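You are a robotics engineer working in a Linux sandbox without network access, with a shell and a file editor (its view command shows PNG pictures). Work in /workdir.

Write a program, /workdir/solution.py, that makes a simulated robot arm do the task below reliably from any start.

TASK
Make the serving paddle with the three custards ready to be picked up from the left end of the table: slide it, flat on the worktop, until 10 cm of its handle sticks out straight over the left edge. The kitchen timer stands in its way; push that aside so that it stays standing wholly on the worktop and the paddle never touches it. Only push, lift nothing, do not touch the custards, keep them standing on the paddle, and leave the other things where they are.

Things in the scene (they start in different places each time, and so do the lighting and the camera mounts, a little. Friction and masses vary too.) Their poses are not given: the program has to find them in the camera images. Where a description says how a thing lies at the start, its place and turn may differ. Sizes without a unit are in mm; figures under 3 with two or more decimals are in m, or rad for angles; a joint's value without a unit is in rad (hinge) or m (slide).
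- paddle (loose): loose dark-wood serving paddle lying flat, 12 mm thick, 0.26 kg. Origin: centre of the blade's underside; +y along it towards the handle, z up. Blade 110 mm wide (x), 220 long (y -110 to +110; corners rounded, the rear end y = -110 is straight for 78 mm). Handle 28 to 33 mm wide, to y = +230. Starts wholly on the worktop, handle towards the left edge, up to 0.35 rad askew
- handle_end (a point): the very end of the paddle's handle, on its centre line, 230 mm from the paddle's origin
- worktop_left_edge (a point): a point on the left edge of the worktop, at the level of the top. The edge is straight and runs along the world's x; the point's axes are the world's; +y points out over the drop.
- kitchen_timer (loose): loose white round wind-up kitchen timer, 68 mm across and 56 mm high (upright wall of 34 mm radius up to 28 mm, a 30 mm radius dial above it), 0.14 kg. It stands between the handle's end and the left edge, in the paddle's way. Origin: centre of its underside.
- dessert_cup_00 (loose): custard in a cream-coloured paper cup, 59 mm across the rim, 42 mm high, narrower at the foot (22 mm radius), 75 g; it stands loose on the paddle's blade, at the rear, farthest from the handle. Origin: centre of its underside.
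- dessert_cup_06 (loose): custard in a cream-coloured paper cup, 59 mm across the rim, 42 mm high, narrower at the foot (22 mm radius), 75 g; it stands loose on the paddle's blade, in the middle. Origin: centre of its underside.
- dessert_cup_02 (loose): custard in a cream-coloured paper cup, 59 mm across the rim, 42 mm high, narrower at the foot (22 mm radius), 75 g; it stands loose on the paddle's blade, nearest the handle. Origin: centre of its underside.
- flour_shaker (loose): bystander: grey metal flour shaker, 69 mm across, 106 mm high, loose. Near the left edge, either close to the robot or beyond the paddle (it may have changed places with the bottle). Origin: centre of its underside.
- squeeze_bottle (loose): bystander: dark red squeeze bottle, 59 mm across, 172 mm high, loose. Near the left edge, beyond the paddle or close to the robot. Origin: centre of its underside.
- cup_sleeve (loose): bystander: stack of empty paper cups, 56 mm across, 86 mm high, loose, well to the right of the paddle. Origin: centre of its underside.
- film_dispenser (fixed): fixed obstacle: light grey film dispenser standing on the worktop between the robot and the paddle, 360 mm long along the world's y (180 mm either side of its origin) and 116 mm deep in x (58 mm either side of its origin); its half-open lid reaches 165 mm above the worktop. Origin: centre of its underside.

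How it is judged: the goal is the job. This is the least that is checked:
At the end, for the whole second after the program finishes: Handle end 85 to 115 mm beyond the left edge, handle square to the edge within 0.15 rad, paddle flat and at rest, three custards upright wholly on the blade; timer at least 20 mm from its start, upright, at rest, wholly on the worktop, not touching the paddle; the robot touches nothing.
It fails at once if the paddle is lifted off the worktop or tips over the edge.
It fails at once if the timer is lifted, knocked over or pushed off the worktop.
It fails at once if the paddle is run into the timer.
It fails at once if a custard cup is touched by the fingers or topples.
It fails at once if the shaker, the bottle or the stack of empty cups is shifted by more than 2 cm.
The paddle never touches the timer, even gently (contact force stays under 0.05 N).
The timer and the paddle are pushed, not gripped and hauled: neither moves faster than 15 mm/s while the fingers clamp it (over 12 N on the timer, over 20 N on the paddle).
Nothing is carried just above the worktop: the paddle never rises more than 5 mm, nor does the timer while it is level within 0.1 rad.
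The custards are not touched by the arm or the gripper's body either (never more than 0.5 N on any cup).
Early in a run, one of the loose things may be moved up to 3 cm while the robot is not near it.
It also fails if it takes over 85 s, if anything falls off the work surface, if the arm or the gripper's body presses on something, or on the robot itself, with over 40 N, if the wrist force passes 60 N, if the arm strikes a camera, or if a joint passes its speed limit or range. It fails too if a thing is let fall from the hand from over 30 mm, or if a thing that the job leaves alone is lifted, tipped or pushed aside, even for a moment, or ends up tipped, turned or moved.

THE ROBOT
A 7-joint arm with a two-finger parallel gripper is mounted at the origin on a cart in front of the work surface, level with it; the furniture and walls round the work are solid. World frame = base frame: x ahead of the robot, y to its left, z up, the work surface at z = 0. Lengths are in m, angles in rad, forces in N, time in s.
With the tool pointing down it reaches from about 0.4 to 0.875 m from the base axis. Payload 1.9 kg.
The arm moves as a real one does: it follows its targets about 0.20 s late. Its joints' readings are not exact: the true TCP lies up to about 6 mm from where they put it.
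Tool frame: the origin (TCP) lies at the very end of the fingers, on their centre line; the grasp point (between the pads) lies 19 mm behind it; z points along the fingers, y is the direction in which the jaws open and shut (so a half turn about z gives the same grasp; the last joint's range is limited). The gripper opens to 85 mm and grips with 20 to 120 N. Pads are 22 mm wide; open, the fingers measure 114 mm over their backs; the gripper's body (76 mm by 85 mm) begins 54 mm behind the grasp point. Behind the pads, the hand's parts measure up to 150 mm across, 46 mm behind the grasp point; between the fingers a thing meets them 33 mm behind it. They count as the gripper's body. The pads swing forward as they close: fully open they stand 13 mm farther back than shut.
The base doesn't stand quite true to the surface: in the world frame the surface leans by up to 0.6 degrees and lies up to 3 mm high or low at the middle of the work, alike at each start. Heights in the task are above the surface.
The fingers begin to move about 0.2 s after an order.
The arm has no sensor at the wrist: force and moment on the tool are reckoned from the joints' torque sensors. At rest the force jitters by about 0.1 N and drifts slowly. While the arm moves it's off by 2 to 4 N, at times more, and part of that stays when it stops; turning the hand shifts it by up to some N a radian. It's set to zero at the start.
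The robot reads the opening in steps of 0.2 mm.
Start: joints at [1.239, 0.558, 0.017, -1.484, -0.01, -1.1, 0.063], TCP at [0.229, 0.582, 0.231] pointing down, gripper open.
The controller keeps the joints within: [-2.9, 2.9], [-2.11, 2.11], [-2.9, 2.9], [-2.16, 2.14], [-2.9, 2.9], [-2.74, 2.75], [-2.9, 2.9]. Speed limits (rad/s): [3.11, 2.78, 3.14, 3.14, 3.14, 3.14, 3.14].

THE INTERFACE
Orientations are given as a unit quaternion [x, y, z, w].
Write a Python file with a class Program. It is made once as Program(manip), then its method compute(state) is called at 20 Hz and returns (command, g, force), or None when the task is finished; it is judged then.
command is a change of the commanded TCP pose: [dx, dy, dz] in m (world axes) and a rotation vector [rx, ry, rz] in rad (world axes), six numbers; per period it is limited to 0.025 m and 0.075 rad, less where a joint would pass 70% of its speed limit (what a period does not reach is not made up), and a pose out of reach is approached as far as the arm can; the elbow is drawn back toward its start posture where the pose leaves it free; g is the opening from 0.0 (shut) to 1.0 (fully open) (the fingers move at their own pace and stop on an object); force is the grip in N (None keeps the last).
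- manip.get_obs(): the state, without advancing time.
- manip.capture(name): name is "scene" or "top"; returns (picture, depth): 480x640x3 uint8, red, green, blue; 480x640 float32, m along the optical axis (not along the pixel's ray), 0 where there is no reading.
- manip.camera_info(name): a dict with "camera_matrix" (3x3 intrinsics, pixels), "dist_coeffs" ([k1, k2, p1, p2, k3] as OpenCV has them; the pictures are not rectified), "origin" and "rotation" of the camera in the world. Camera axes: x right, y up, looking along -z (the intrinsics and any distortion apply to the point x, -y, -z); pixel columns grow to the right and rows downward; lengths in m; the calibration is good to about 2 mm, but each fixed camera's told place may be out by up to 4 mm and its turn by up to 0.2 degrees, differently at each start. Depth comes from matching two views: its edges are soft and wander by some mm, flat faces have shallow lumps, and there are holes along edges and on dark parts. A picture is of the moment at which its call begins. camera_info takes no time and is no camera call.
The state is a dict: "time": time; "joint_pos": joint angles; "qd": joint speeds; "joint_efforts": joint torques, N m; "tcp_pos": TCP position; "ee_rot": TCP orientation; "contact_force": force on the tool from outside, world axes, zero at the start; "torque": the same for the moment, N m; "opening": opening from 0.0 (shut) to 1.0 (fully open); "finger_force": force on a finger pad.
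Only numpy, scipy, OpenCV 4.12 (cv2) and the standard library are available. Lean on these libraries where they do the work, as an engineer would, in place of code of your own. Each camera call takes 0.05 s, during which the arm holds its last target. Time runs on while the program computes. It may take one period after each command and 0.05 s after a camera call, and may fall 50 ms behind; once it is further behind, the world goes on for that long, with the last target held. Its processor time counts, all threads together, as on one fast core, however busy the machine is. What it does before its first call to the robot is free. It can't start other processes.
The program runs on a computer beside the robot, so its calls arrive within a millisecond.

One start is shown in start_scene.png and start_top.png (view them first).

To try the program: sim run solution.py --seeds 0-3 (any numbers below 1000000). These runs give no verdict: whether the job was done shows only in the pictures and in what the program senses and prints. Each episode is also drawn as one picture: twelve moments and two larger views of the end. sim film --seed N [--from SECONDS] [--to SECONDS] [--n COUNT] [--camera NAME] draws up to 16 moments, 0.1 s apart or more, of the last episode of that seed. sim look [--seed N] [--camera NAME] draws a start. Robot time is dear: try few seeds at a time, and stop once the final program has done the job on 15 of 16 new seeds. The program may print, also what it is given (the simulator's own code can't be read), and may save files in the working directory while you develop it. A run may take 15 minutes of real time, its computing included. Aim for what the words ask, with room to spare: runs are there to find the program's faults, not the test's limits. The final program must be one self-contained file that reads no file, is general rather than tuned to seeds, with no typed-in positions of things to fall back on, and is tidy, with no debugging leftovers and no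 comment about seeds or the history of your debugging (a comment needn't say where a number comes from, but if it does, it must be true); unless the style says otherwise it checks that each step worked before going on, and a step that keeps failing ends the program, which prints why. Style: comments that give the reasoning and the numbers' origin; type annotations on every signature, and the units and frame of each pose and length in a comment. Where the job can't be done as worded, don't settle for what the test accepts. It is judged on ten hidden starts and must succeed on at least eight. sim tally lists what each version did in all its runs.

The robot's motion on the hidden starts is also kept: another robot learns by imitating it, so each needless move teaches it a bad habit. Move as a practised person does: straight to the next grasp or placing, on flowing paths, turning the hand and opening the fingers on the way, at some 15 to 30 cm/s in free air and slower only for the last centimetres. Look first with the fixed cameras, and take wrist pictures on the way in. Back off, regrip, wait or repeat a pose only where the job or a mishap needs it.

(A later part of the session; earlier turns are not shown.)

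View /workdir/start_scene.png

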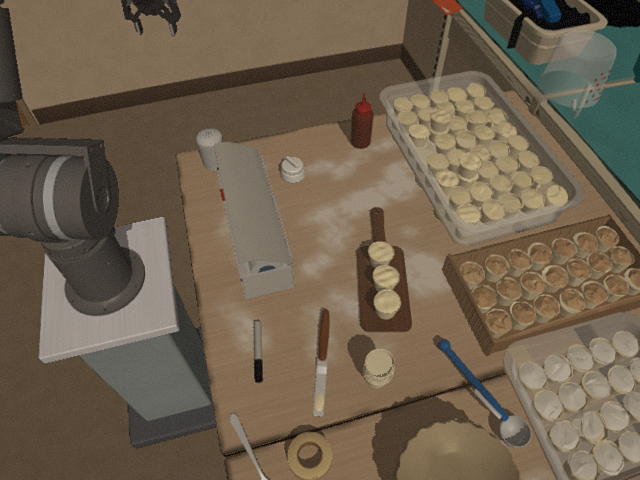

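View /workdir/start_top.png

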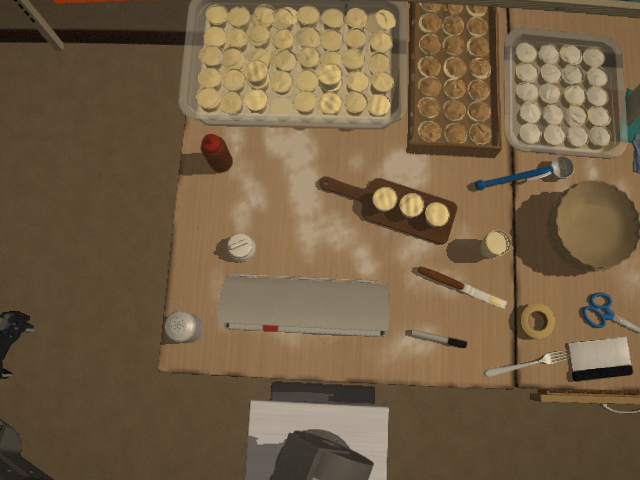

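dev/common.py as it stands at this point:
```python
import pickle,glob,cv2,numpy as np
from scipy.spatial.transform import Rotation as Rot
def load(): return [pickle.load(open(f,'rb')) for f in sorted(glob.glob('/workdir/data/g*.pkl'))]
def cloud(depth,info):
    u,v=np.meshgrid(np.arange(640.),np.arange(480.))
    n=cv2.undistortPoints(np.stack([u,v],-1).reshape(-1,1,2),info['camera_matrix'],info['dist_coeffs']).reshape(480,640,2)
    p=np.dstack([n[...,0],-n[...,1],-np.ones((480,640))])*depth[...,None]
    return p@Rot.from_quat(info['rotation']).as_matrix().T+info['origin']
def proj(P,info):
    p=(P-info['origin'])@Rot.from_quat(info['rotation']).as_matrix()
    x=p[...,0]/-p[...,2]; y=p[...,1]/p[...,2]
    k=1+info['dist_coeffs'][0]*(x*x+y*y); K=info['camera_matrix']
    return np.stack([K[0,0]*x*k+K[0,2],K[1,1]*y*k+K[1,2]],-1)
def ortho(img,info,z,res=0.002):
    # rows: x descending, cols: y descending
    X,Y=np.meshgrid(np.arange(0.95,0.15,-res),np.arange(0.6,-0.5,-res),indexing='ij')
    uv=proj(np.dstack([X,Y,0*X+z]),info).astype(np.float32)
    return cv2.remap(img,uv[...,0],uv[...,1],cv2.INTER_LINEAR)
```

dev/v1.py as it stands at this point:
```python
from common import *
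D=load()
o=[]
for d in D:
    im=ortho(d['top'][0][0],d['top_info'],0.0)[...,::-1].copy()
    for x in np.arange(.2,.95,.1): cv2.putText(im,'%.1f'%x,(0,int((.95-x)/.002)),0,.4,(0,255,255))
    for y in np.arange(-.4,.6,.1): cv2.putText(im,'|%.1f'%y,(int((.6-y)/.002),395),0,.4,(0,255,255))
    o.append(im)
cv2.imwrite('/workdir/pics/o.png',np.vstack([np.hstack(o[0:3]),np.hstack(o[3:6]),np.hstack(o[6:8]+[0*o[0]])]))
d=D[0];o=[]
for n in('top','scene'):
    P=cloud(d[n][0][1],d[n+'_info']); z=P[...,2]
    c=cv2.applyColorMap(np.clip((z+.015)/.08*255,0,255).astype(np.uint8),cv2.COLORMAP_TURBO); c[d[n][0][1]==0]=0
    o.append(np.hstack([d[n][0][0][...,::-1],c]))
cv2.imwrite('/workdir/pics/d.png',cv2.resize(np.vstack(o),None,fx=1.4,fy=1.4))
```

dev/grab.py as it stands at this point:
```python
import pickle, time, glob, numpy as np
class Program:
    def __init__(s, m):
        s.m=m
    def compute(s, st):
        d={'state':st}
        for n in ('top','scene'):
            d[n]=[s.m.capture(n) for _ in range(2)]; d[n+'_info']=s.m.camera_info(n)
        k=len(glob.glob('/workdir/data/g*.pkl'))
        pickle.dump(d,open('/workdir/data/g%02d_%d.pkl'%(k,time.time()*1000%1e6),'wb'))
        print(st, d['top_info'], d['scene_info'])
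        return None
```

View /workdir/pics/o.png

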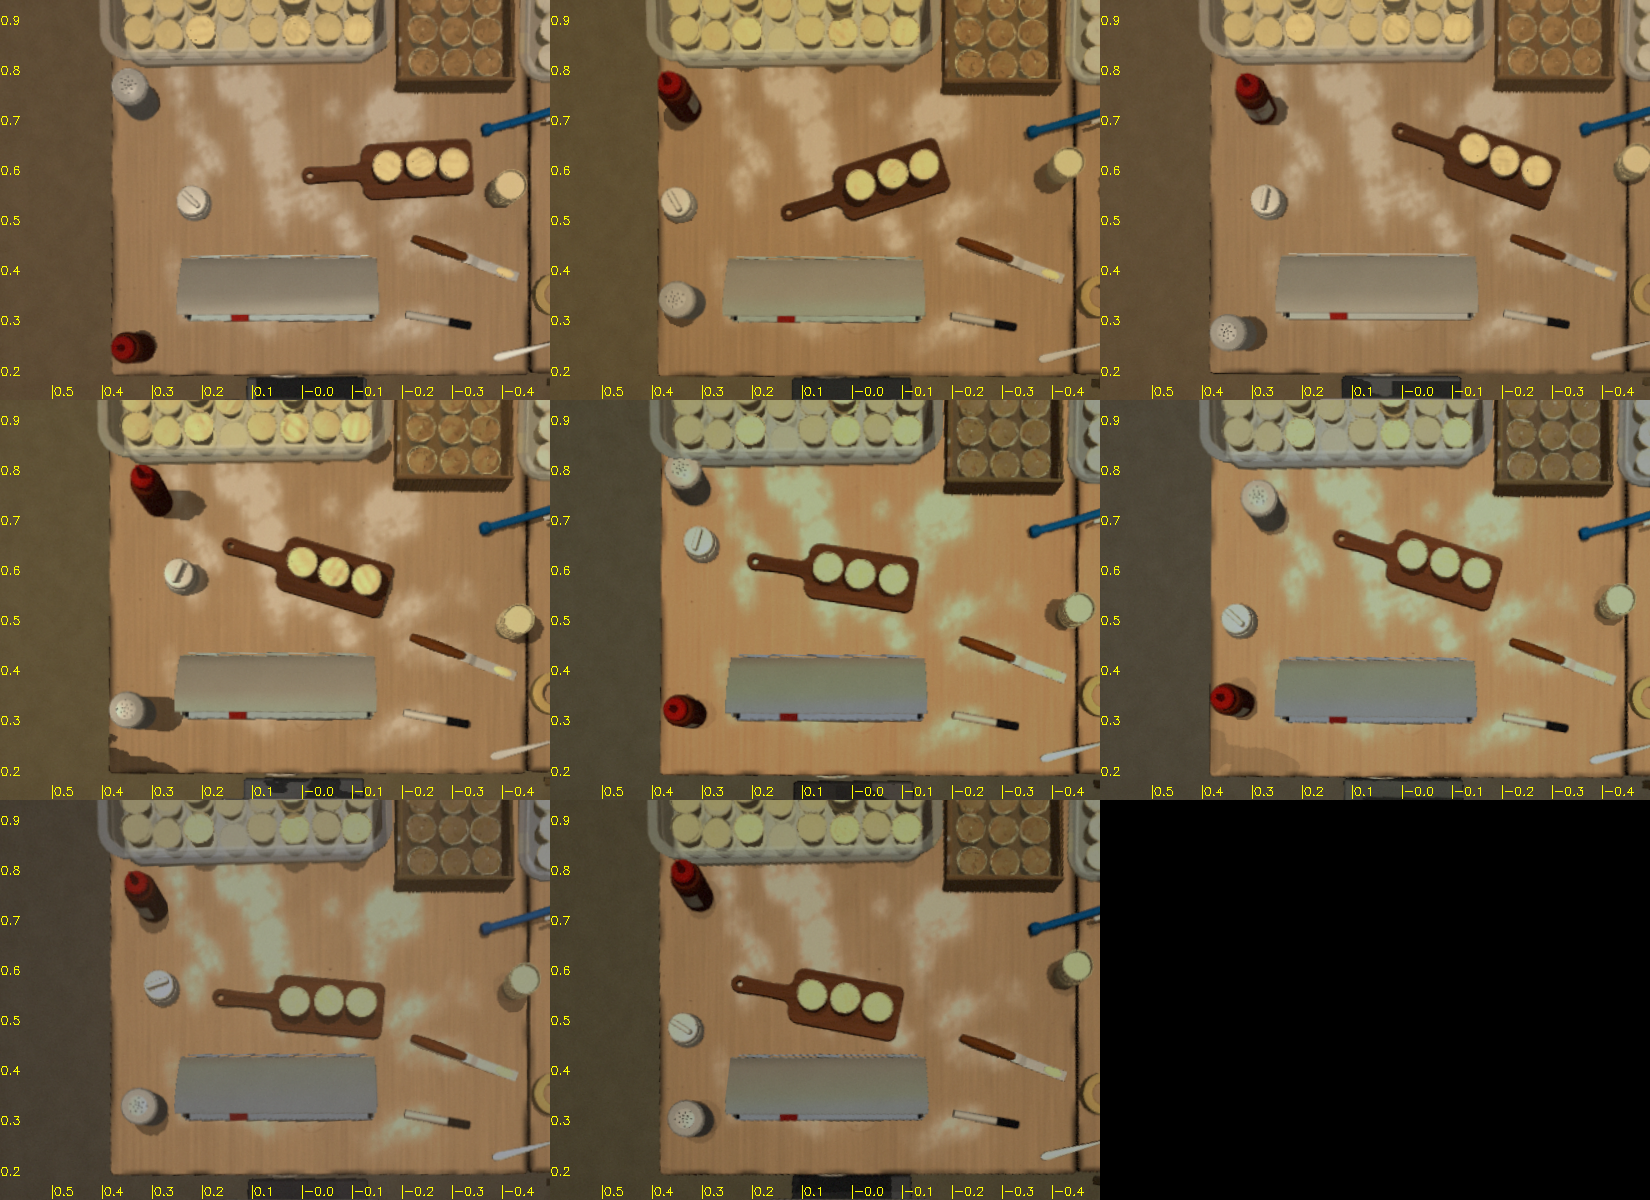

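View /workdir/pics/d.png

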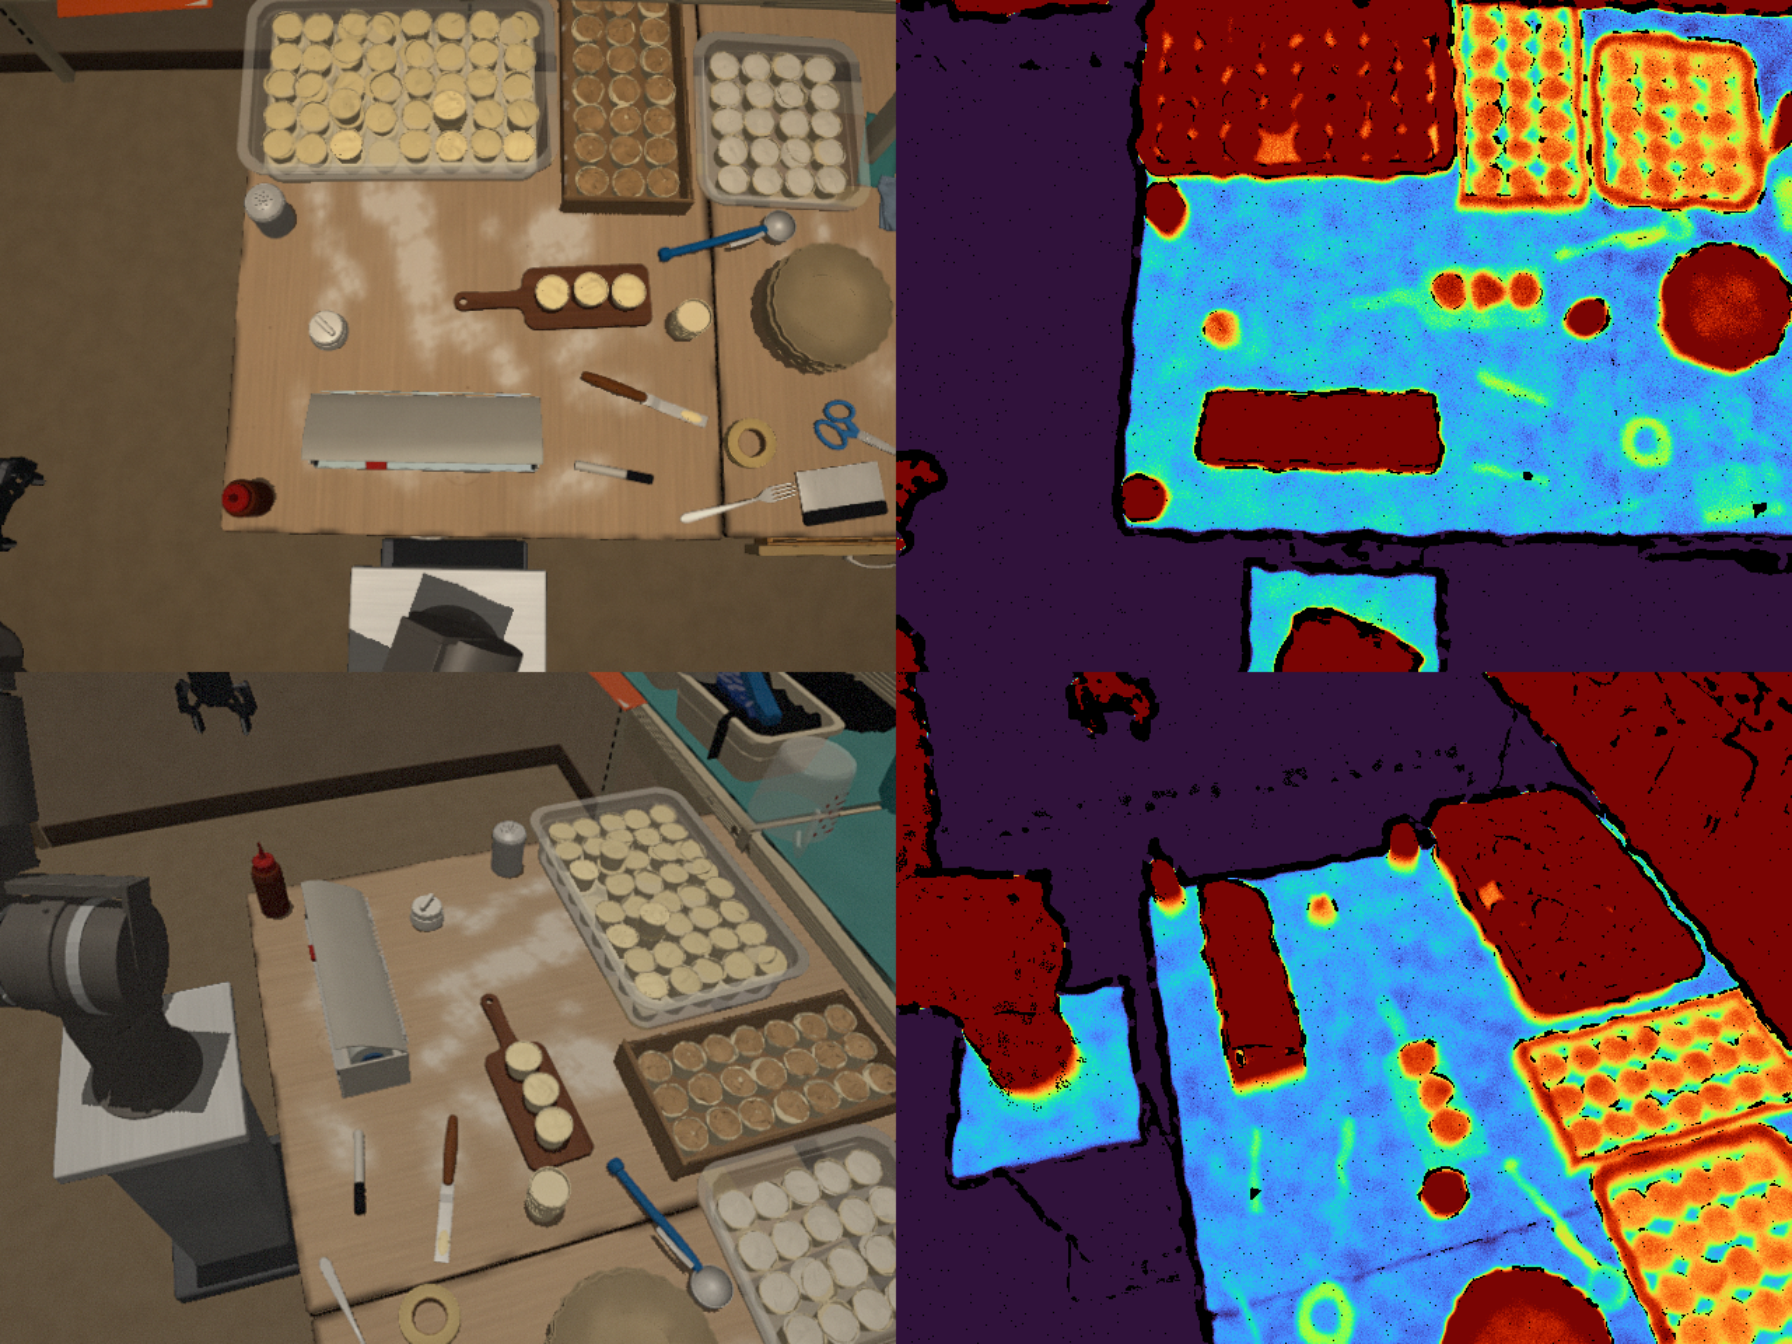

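```bash
cd /workdir; sed -i '/print(st/d' dev/grab.py; sed -i 's/for _ in range(2)/for _ in range(1)/' dev/grab.py; sim run dev/grab.py --seeds 8-31 | tail -1
cat > dev/v2.py <<'E'
from common import *
D=load()
o=[]
for d in D[8:]:
    im=ortho(d['top'][0][0],d['top_info'],0.0,0.0026)[...,::-1].copy()[30:]
    o.append(im)
cv2.imwrite('/workdir/pics/o.png',np.vstack([np.hstack(o[i:i+4]) for i in range(0,24,4)]))
o=[]
for k,n in ((0,'top'),(6,'top'),(4,'scene')):
    d=D[k]
    im=ortho(d[n][0][0],d[n+'_info'],0.012,0.001)[220:480,170:1070]
    f=np.log((im[...,0]+4.)/(im[...,1]+4.))
    o.append(np.hstack([im[...,::-1],cv2.applyColorMap(np.clip(f/.8*255,0,255).astype(np.uint8),cv2.COLORMAP_TURBO)]))
cv2.imwrite('/workdir/pics/d.png',np.vstack(o))
E
python3 dev/v2.py
```

View /workdir/pics/o.png

View /workdir/pics/d.png

```text
24 run
```

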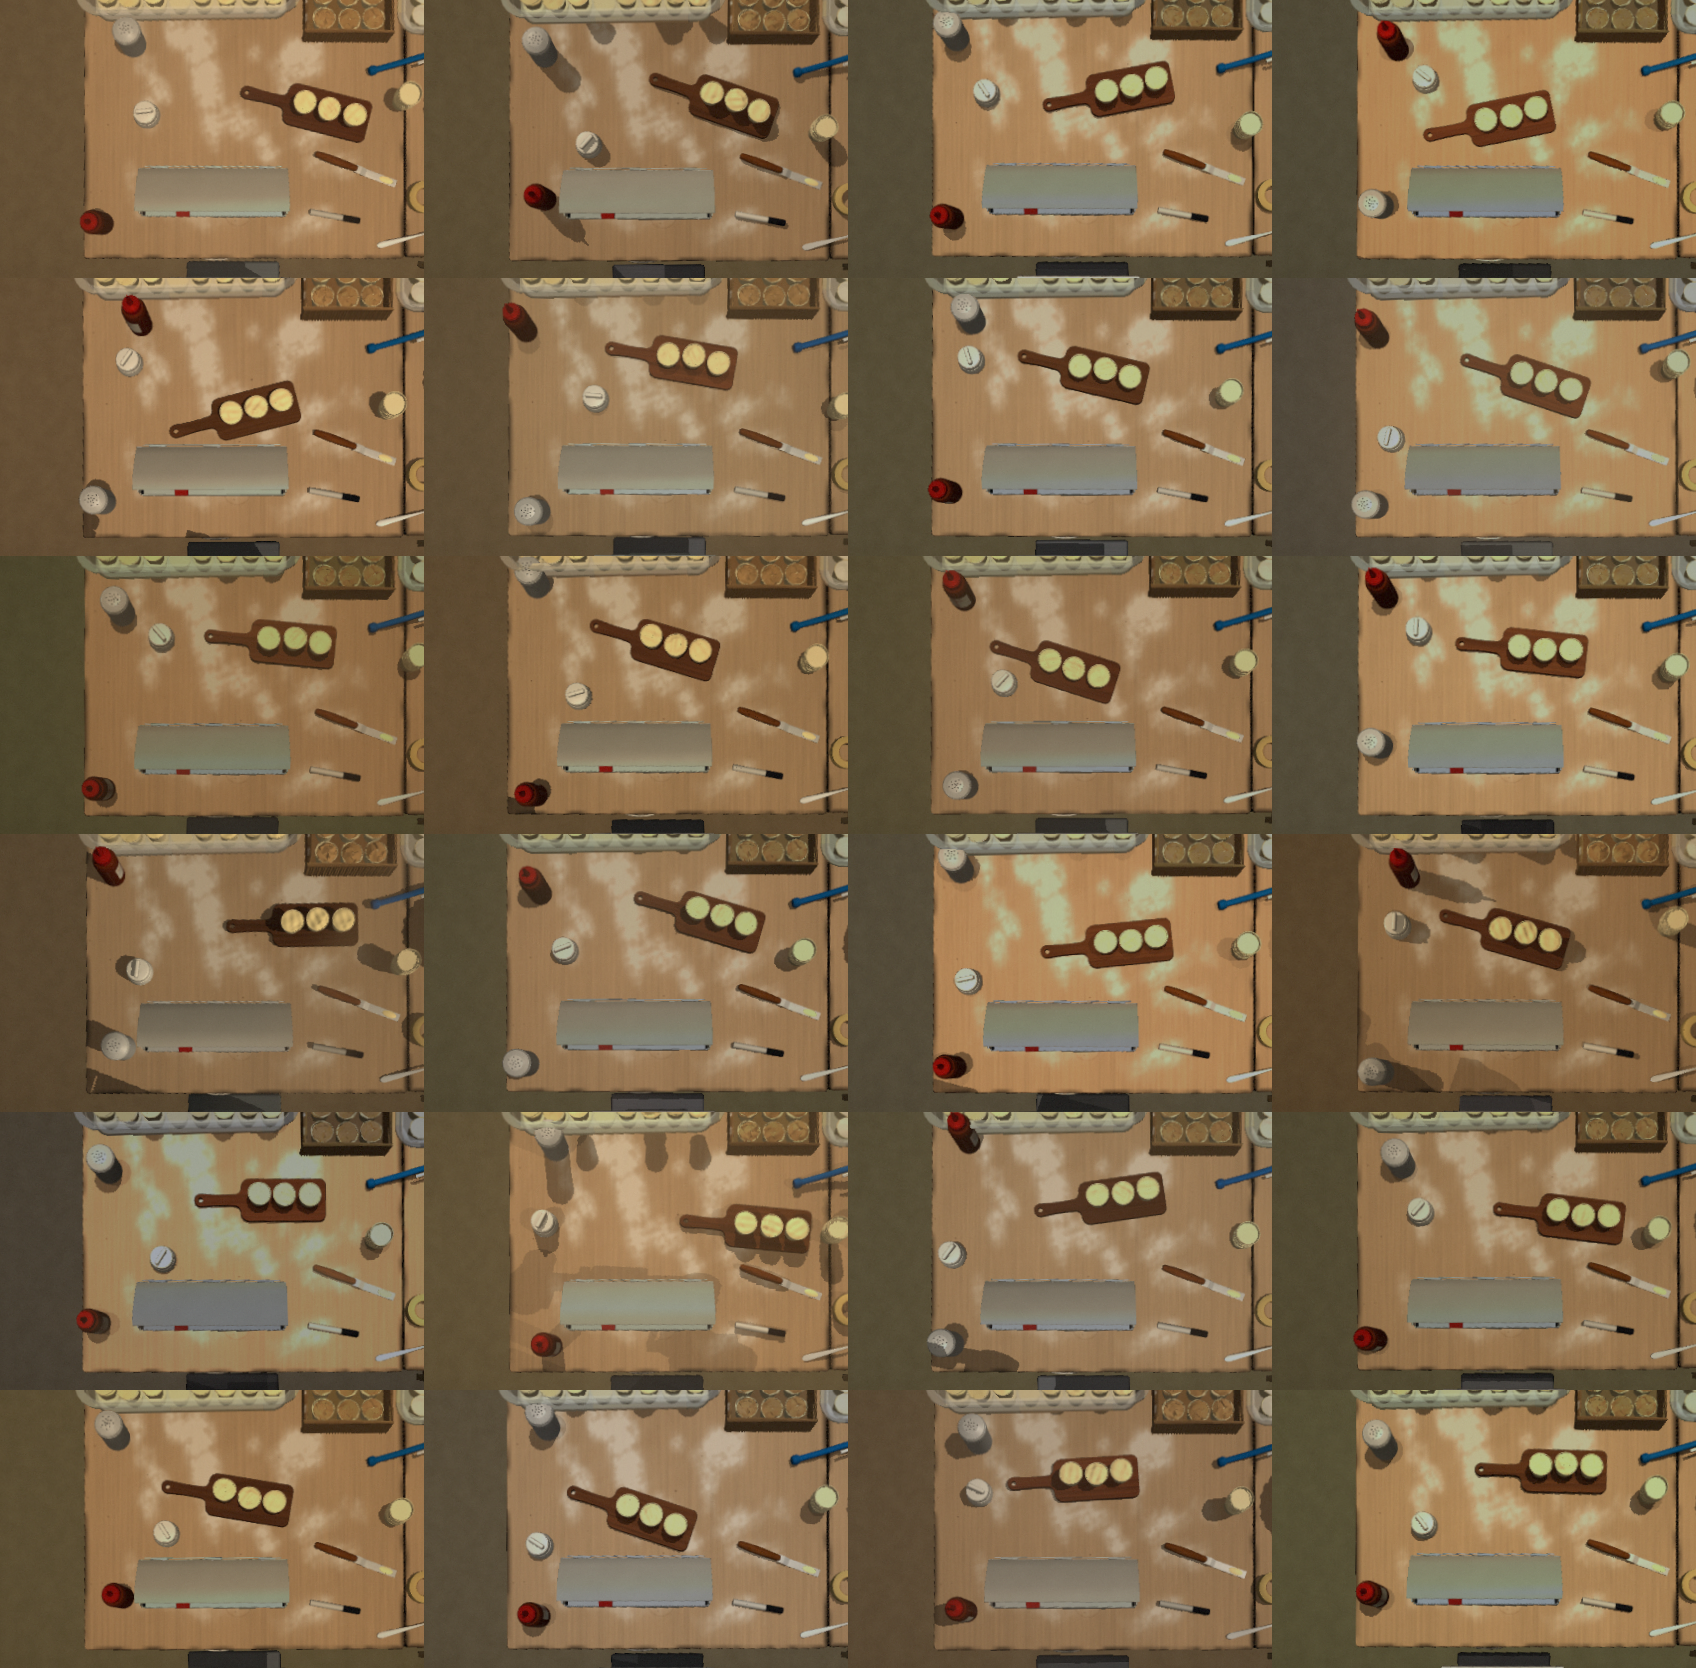

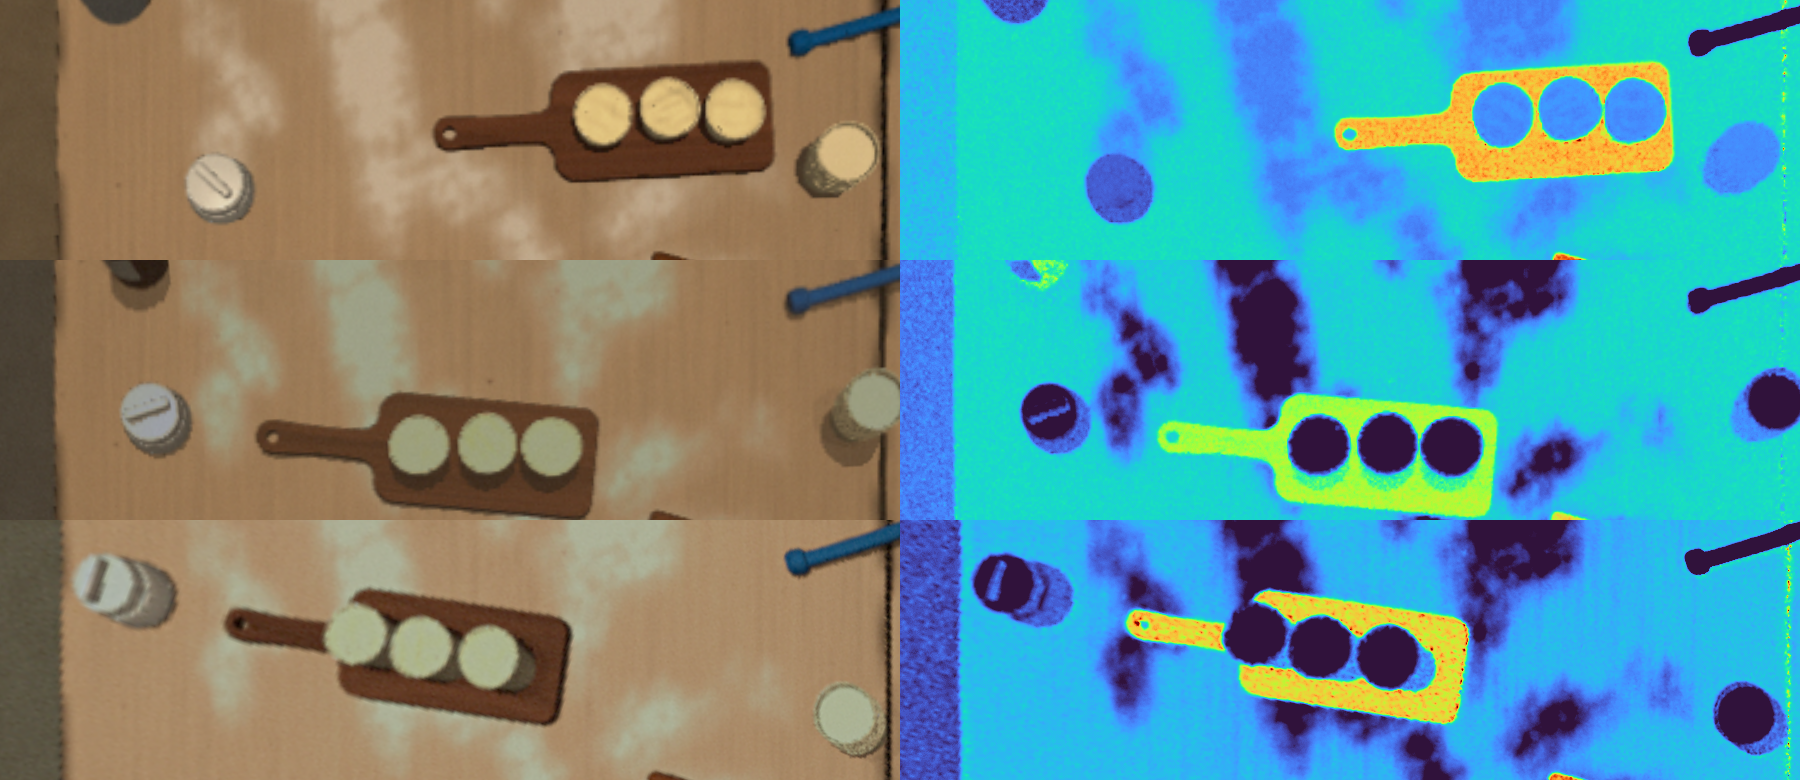

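```bash
cd /workdir; cat > dev/perc.py <<'E'
from __future__ import annotations

from dataclasses import dataclass
from typing import Any, Callable, Generator, Optional

import cv2
import numpy as np
from scipy import ndimage, optimize
from scipy.interpolate import CubicHermiteSpline
from scipy.spatial.transform import Rotation

cv2.setNumThreads(1)  # the time of all threads is counted together

Array = np.ndarray

# ---- Sizes from the task, m -------------------------------------------------
BLADE_HALF_WIDTH, BLADE_HALF_LENGTH, PADDLE_THICKNESS = 0.055, 0.110, 0.012
CORNER_RADIUS = 0.016  # (110 mm wide - 78 mm straight) / 2
NECK_HALF_WIDTH, TIP_RADIUS, HANDLE_END = 0.014, 0.0165, 0.230
CUP_TOP, CUP_RADIUS = 0.054, 0.0295  # rim above the worktop: paddle + 42 mm
TIMER_RADIUS, TIMER_WALL, DIAL_RADIUS, TIMER_HEIGHT = 0.034, 0.028, 0.030, 0.056
OVERHANG = 0.100

# The mapped area (world x, y in m) covers the arm's reach in front of the base.
AREA_LOW, AREA_HIGH, CELL = np.array([0.10, -0.60]), np.array([0.95, 0.70]), 0.002
GRID_SHAPE = tuple(np.round((AREA_HIGH - AREA_LOW) / CELL).astype(int))


class Failure(Exception):
    """A step that cannot be done; the text says why."""


# ---- Plane geometry ---------------------------------------------------------
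def place(pose: Array, points: Array) -> Array:
    """Points (n, 2) of a body frame in the world, for poses (..., 3) -> (..., n, 2); m."""
    cos, sin = np.cos(pose[..., 2:3]), np.sin(pose[..., 2:3])
    return np.stack([pose[..., 0:1] + cos * points[:, 0] - sin * points[:, 1],
                     pose[..., 1:2] + sin * points[:, 0] + cos * points[:, 1]], -1)


def into_frame(pose: Array, points: Array) -> Array:
    """World points (..., 2) in the body frames of poses (..., 3), broadcast together; m."""
    cos, sin = np.cos(pose[..., 2]), np.sin(pose[..., 2])
    dx, dy = points[..., 0] - pose[..., 0], points[..., 1] - pose[..., 1]
    return np.stack([cos * dx + sin * dy, cos * dy - sin * dx], -1)


def ahead(pose: Array, distance: float | Array) -> Array:
    """Poses (..., 3) moved by distance (m) along their own +y."""
    turn = pose[..., 2]
    x, y = pose[..., 0] - distance * np.sin(turn), pose[..., 1] + distance * np.cos(turn)
    return np.stack(np.broadcast_arrays(x, y, turn), -1)


def box_distance(points: Array, half_x: float, half_y: float, radius: float) -> Array:
    """Signed distance (m) of points (..., 2) from a centred box with rounded corners."""
    x, y = np.abs(points[..., 0]) - half_x + radius, np.abs(points[..., 1]) - half_y + radius
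    return np.hypot(np.maximum(x, 0), np.maximum(y, 0)) + np.minimum(np.maximum(x, y), 0) - radius


def paddle_distance(points: Array) -> Array:
    """Signed distance (m) of paddle-frame points (..., 2) from the paddle's outline."""
    blade = box_distance(points, BLADE_HALF_WIDTH, BLADE_HALF_LENGTH, CORNER_RADIUS)
    handle = box_distance(points - [0, HANDLE_END / 2], TIP_RADIUS, HANDLE_END / 2, TIP_RADIUS)
    return np.minimum(blade, handle)


def paddle_outline() -> tuple[Array, Array]:
    """Points (m) on the outline and their outward normals, in the paddle's frame."""
    def line(start: tuple[float, float], end: tuple[float, float], count: int) -> Array:
        dx, dy = np.subtract(end, start)
        normal = np.array([dy, -dx]) / np.hypot(dx, dy)
        return np.hstack([np.linspace(start, end, count), np.tile(normal, (count, 1))])

    def arc(centre: tuple[float, float], radius: float, degrees: tuple[float, ...]) -> Array:
        normals = np.column_stack([np.cos(np.radians(degrees)), np.sin(np.radians(degrees))])
        return np.hstack([centre + radius * normals, normals])

    x, y = BLADE_HALF_WIDTH - CORNER_RADIUS, BLADE_HALF_LENGTH - CORNER_RADIUS
    tip = HANDLE_END - TIP_RADIUS
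    # The fillets where the handle meets the blade are of unknown size and left out.
    half = np.vstack([
        line((0.003, -BLADE_HALF_LENGTH), (x, -BLADE_HALF_LENGTH), 7),
        arc((x, -y), CORNER_RADIUS, (-60, -30)),
        line((BLADE_HALF_WIDTH, -y), (BLADE_HALF_WIDTH, y), 20),
        arc((x, y), CORNER_RADIUS, (25, 50, 70, 90)),
        line((NECK_HALF_WIDTH, BLADE_HALF_LENGTH + 0.025), (TIP_RADIUS, tip), 12),
        arc((0, tip), TIP_RADIUS, (25, 45, 60, 72, 84))])
    both = np.vstack([half, half * [-1, 1, -1, 1]])
    return both[:, :2], both[:, 2:]


OUTLINE, OUTLINE_NORMALS = paddle_outline()


def to_cells(points: Array) -> tuple[Array, Array]:
    """Grid rows and columns of world points (..., 2) in m, held within the grid."""
    cells = ((points - AREA_LOW) / CELL).astype(np.int32)
    return np.clip(cells[..., 0], 0, GRID_SHAPE[0] - 1), np.clip(cells[..., 1], 0, GRID_SHAPE[1] - 1)


# ---- Seeing -----------------------------------------------------------------
class Camera:
    """A fixed camera, with the worktop's plane as this camera sees it."""

    def __init__(self, manip: Any, name: str) -> None:
        info = manip.camera_info(name)
        self.manip, self.name = manip, name
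        self.matrix = np.asarray(info["camera_matrix"], float)
        self.distortion = np.asarray(info["dist_coeffs"], float)
        self.origin = np.array(info["origin"], float)  # world, m
        # OpenCV's camera axes are x, -y, -z of the told ones.
        self.to_world = Rotation.from_quat(info["rotation"]).as_matrix() * [1, -1, -1]
        pixels = np.mgrid[:640, :480].T.reshape(-1, 1, 2).astype(np.float32)
        flat = cv2.undistortPoints(pixels, self.matrix, self.distortion).reshape(480, 640, 2)
        self.rays = (np.dstack([flat, np.ones((480, 640))]) @ self.to_world.T).astype(np.float32)
        self.plane = np.zeros(3)  # worktop z = plane . (x, y, 1); world, m
        self.wood = 0.0  # redness of the bare worktop

    def surface(self, points: Array) -> Array:
        """World z (m) of the worktop under world points (..., 2 or 3)."""
        return points[..., 0] * self.plane[0] + points[..., 1] * self.plane[1] + self.plane[2]

    def pixels(self, points: Array, height: float | Array) -> Array:
        """Pixels (..., 2) of world points (..., 2) that lie height above the worktop; m."""
        world = np.concatenate([points, (self.surface(points) + height)[..., None]], -1)
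        local = (world - self.origin) @ self.to_world
        x, y = local[..., 0] / local[..., 2], local[..., 1] / local[..., 2]
        # OpenCV's lens model, written out: cv2.projectPoints also works out a
        # Jacobian per point, which is too slow for whole maps.
        k1, k2, p1, p2, k3 = self.distortion
        r2 = x * x + y * y
        radial = 1 + r2 * (k1 + r2 * (k2 + r2 * k3))
        bent = np.stack([x * radial + 2 * p1 * x * y + p2 * (r2 + 2 * x * x),
                         y * radial + 2 * p2 * x * y + p1 * (r2 + 2 * y * y)], -1)
        return (bent * self.matrix.diagonal()[:2] + self.matrix[:2, 2]).astype(np.float32)

    def look(self) -> View:
        return View(self, *self.manip.capture(self.name))

    def first_look(self) -> View:
        """Take a picture and learn the worktop's plane and colour from it."""
        picture, depth = self.manip.capture(self.name)
        view = View(self, picture, depth)
        points, redness = view.points[::4, ::4], view.redness[::4, ::4]
        mapped = np.all((points[..., :2] > AREA_LOW) & (points[..., :2] < AREA_HIGH), -1)
        points, redness = points[mapped], redness[mapped]
        for band in (0.020, 0.008, 0.004):  # m; narrowing it sheds what lies on the worktop
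            on_top = np.abs(points[:, 2] - self.surface(points)) < band
            if on_top.sum() < 500:
                raise Failure(f"the {self.name} camera does not show the worktop")
            terms = np.column_stack([points[on_top, :2], np.ones(on_top.sum())])
            self.plane = np.linalg.lstsq(terms, points[on_top, 2], rcond=None)[0]
        self.wood = float(np.median(redness[on_top]))
        return View(self, picture, depth)


class View:
    """One picture, and the things that can be found in it."""

    def __init__(self, camera: Camera, picture: Array, depth: Array) -> None:
        self.camera = camera
        colour = picture.astype(np.float32) + 4  # the offset calms the noise of dark pixels
        # log(red / green) is much the same in light and shadow. The paddle is
        # 0.2 to 0.45 redder than the worktop; flour, cups and floor are less red.
        self.redness = np.log(colour[..., 0] / colour[..., 1])
        self.green = colour[..., 1]
        depth = np.where(depth > 0, depth, np.float32(np.nan))
        self.points = camera.rays * depth[..., None] + camera.origin.astype(np.float32)  # world, m
        self.height = (self.points[..., 2] - camera.surface(self.points)).astype(np.float32)  # m

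    def sample(self, image: Array, points: Array, height: float | Array) -> Array:
        """The image's values at world points (a, b, 2) lying height above the worktop; m."""
        return cv2.remap(image, self.camera.pixels(points, height), None, cv2.INTER_LINEAR)

    def height_map(self) -> Array:
        """Height (m) above the worktop of the tallest thing in each grid cell."""
        standing = self.height > 0.006  # the depth's lumps are lower
        points = self.points[standing][:, :2]
        mapped = np.all((points > AREA_LOW) & (points < AREA_HIGH), -1)
        heights = np.zeros(GRID_SHAPE, np.float32)
        np.maximum.at(heights, to_cells(points[mapped]), self.height[standing][mapped])
        # Close the gaps between pixels, then drop lone stray readings.
        kernel = np.ones((3, 3), np.uint8)
        return cv2.medianBlur(cv2.morphologyEx(heights, cv2.MORPH_CLOSE, kernel), 3)

    def search_paddle(self, centre: Array, span: Array, turns: Array) -> Array:
        """Coarse world pose of the paddle, within span (x, y) of centre (x, y); m, rad."""
        step = 0.005
        size = np.array([0.150, 0.270])  # m; holds the paddle at any of the turns

        def grid(half: Array) -> Array:
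            rows, columns = np.round(half / step).astype(int)
            return np.moveaxis(np.mgrid[-rows:rows + 1, -columns:columns + 1], 0, -1) * step

        window, patch = grid(span + size) + centre, grid(size)
        redness = self.sample(self.redness, window, PADDLE_THICKNESS / 2) - self.camera.wood
        red = np.clip(redness / 0.2, 0, 1)
        best_score, best = -np.inf, np.zeros(3)
        for turn in turns:
            distance = paddle_distance(into_frame(np.array([0, 0, turn]), patch))
            # Red inside (the cups hide the middle), not red in a band outside.
            template = np.select([distance < -0.020, distance < 0, distance < 0.015], [0, 1, -1])
            scores = cv2.matchTemplate(red, template.astype(np.float32), cv2.TM_CCORR)
            _, score, _, (column, row) = cv2.minMaxLoc(scores)
            if score > best_score:
                best_score = score
                best = np.append(window[row + len(patch) // 2, column + patch.shape[1] // 2], turn)
        return best

    def fit_paddle(self, guess: Array) -> Optional[Array]:
        """World pose of the paddle from its outline, given to 1 cm; None if too little shows."""
        pose = guess.copy()
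        for reach in (0.014, 0.007, 0.005):  # m searched either side of the outline
            points = place(pose, OUTLINE)
            normals = place(pose * [0, 0, 1], OUTLINE_NORMALS)
            # A side that faces the camera shows down to the worktop, the others end at the top.
            facing = np.sum(normals * (self.camera.origin[:2] - points), 1) > 0
            level = np.where(facing, 0, PADDLE_THICKNESS)[:, None]
            offsets = np.arange(-reach - 0.003, reach + 0.0031, 0.0005)
            probes = points[:, None] + offsets[:, None] * normals[:, None]
            profile = self.sample(self.redness, probes, level) - self.camera.wood
            # The outline is where the paddle's red ends, going outwards.
            fall = -ndimage.gaussian_filter1d(np.clip(profile, 0, None), 3, axis=1, order=1)
            index = fall[:, 6:-6].argmax(1) + 6
            rows = np.arange(len(index))
            inside, outside = profile[rows, index - 6], profile[rows, index + 6]
            hidden = self.sample(self.height, probes, level)[rows, index + 6] > 0.030
            good = (inside > 0.12) & (outside < 0.5 * inside) & ~hidden
            lever = OUTLINE[:, 0] * OUTLINE_NORMALS[:, 1] - OUTLINE[:, 1] * OUTLINE_NORMALS[:, 0]
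            terms = np.column_stack([normals, lever])[good]
            misses = offsets[index][good]
            if good.sum() < 25 or np.sum(np.abs(OUTLINE_NORMALS[good, 1]) > 0.7) < 5:
                return None
            weights = np.ones(len(misses))
            for _ in range(4):  # reweighted least squares; Cauchy weights, 2 mm wide
                change = np.linalg.lstsq(terms * weights[:, None], misses * weights, rcond=None)[0]
                errors = misses - terms @ change
                weights = 1 / np.sqrt(1 + (errors / 0.002) ** 2)
            pose += change
        self.dbg=(good.sum(),np.median(np.abs(errors)),np.median(errors))
        return pose if np.mean(np.abs(errors) < 0.003) > 0.7 else None

    def fit_timer(self, guess: Array) -> Optional[Array]:
        """World x, y (m) of the timer, given to 4 cm; None if it does not show."""
        column, row = self.camera.pixels(guess, TIMER_WALL).astype(int)
        window = np.s_[max(row - 45, 0):row + 45, max(column - 45, 0):column + 45]
        height, points = self.height[window], self.points[window][..., :2]
        # Of the bright things of its height, the timer is the one that stands nearest the guess.
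        tall = ndimage.binary_dilation(height > TIMER_HEIGHT + 0.012, iterations=3)
        bright = self.green[window] > 0.5 * np.median(self.green[window])
        labels, count = ndimage.label((height > 0.022) & ~tall & bright)
        blobs = [labels == label for label in range(1, count + 1)]
        blobs = [blob for blob in blobs if blob.sum() > 150 and np.median(height[blob]) > TIMER_WALL]
        if not blobs:
            return None
        blob = min(blobs, key=lambda blob: np.linalg.norm(points[blob].mean(0) - guess))
        points, height = points[blob].astype(float), height[blob]
        dial = height > np.percentile(height, 50)
        centre = points[dial].mean(0)
        self.dbg=(blob.sum(),np.percentile(height,[10,50,90]).round(3), points.mean(0)-centre)
        return centre if np.linalg.norm(centre - guess) < 0.045 else None
E
cat > dev/v3.py <<'E'
from common import *
from perc import *
import time
np.set_printoptions(precision=4,suppress=True,linewidth=200)
class M:
    def __init__(s,d): s.d=d
    def camera_info(s,n): return s.d[n+'_info']
    def capture(s,n): return s.d[n][0]
if __name__=='__main__':
  D=load();o=[];o2=[]
  for k,d in enumerate(D):
    m=M(d); R=[]
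    for n in('top','scene'):
        c=Camera(m,n); v=c.first_look()
        t0=time.time()
        g=v.search_paddle(np.array([.6,0]),np.array([.25,.4]),np.arange(-.48,.49,.04)); t1=time.time()
        p=v.fit_paddle(g); t2=time.time(); pd=v.dbg
        if n=='top':
            H=v.height_map()
            lab,cnt=ndimage.label(H>0.02)
            for i,s in enumerate(ndimage.find_objects(lab)):
                b=lab==i+1; a=b.sum()*4; h=np.percentile(H[b],90); ctr=np.array(ndimage.center_of_mass(b))*CELL+AREA_LOW
                if 2000<a<5000 and .04<h<.065 and ctr[1]>p[1]: tg=ctr
            if k in(0,11,12,18,20,25): o2.append(cv2.applyColorMap(np.clip(H[::-1,::-1]/.18*255,0,255).astype(np.uint8),cv2.COLORMAP_TURBO))
        t=v.fit_timer(tg)
        R.append((p,t,c.plane))
        if k<6: print(n,c.plane,g-p,pd,v.dbg,round(t1-t0,3),round(t2-t1,3))
        if k<16:
            gg=np.moveaxis(np.mgrid[.06:-.06:-.0005,.06:-.06:-.0005],0,-1)+t
            im=cv2.remap(d[n][0][0][...,::-1],c.pixels(gg,0.0),None,cv2.INTER_LINEAR)
            im=cv2.resize(d[n][0][0][...,::-1],None,fx=4,fy=4,interpolation=cv2.INTER_CUBIC)
            a=np.linspace(0,6.28,30); ci=np.c_[np.cos(a),np.sin(a)]
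            for r,z in((.034,0),(.03,.048)):
                for q in c.pixels(t+r*ci,z): cv2.circle(im,tuple((q*4+1.5).round().astype(int).tolist()),1,(0,0,255),-1)
            u,w=(c.pixels(t,.025)*4).astype(int); o.append(im[w-100:w+100,u-100:u+100])
    print(k,R[0][0],R[0][1],'dP',R[1][0]-R[0][0],'dT',R[1][1]-R[0][1],'z',R[0][2]@[.58,0,1],R[1][2]@[.58,0,1],R[0][2][:2],R[1][2][:2])
  cv2.imwrite('/workdir/pics/o.png',np.vstack([np.hstack(o[i:i+8]) for i in range(0,32,8)]))
  cv2.imwrite('/workdir/pics/d.png',np.vstack([np.hstack(o2[:3]),np.hstack(o2[3:])]))
E
python3 dev/v3.py
```

View /workdir/pics/o.png

View /workdir/pics/d.png

```text
top [-0.0045  0.0033  0.0069] [ 0.0011 -0.0037  0.0223] (np.int64(100), np.float64(0.0015178149050009636), np.float64(-0.0015178149050009636)) (np.int64(497), array([0.027, 0.04 , 0.048]), array([-0.0014, -0.0031])) 0.064 0.007
Traceback (most recent call last):
  File "/workdir/dev/v3.py", line 27, in <module>
    if k<6: print(n,c.plane,g-p,pd,v.dbg,round(t1-t0,3),round(t2-t1,3))
                            ~^~
TypeError: unsupported operand type(s) for -: 'float' and 'NoneType'
```

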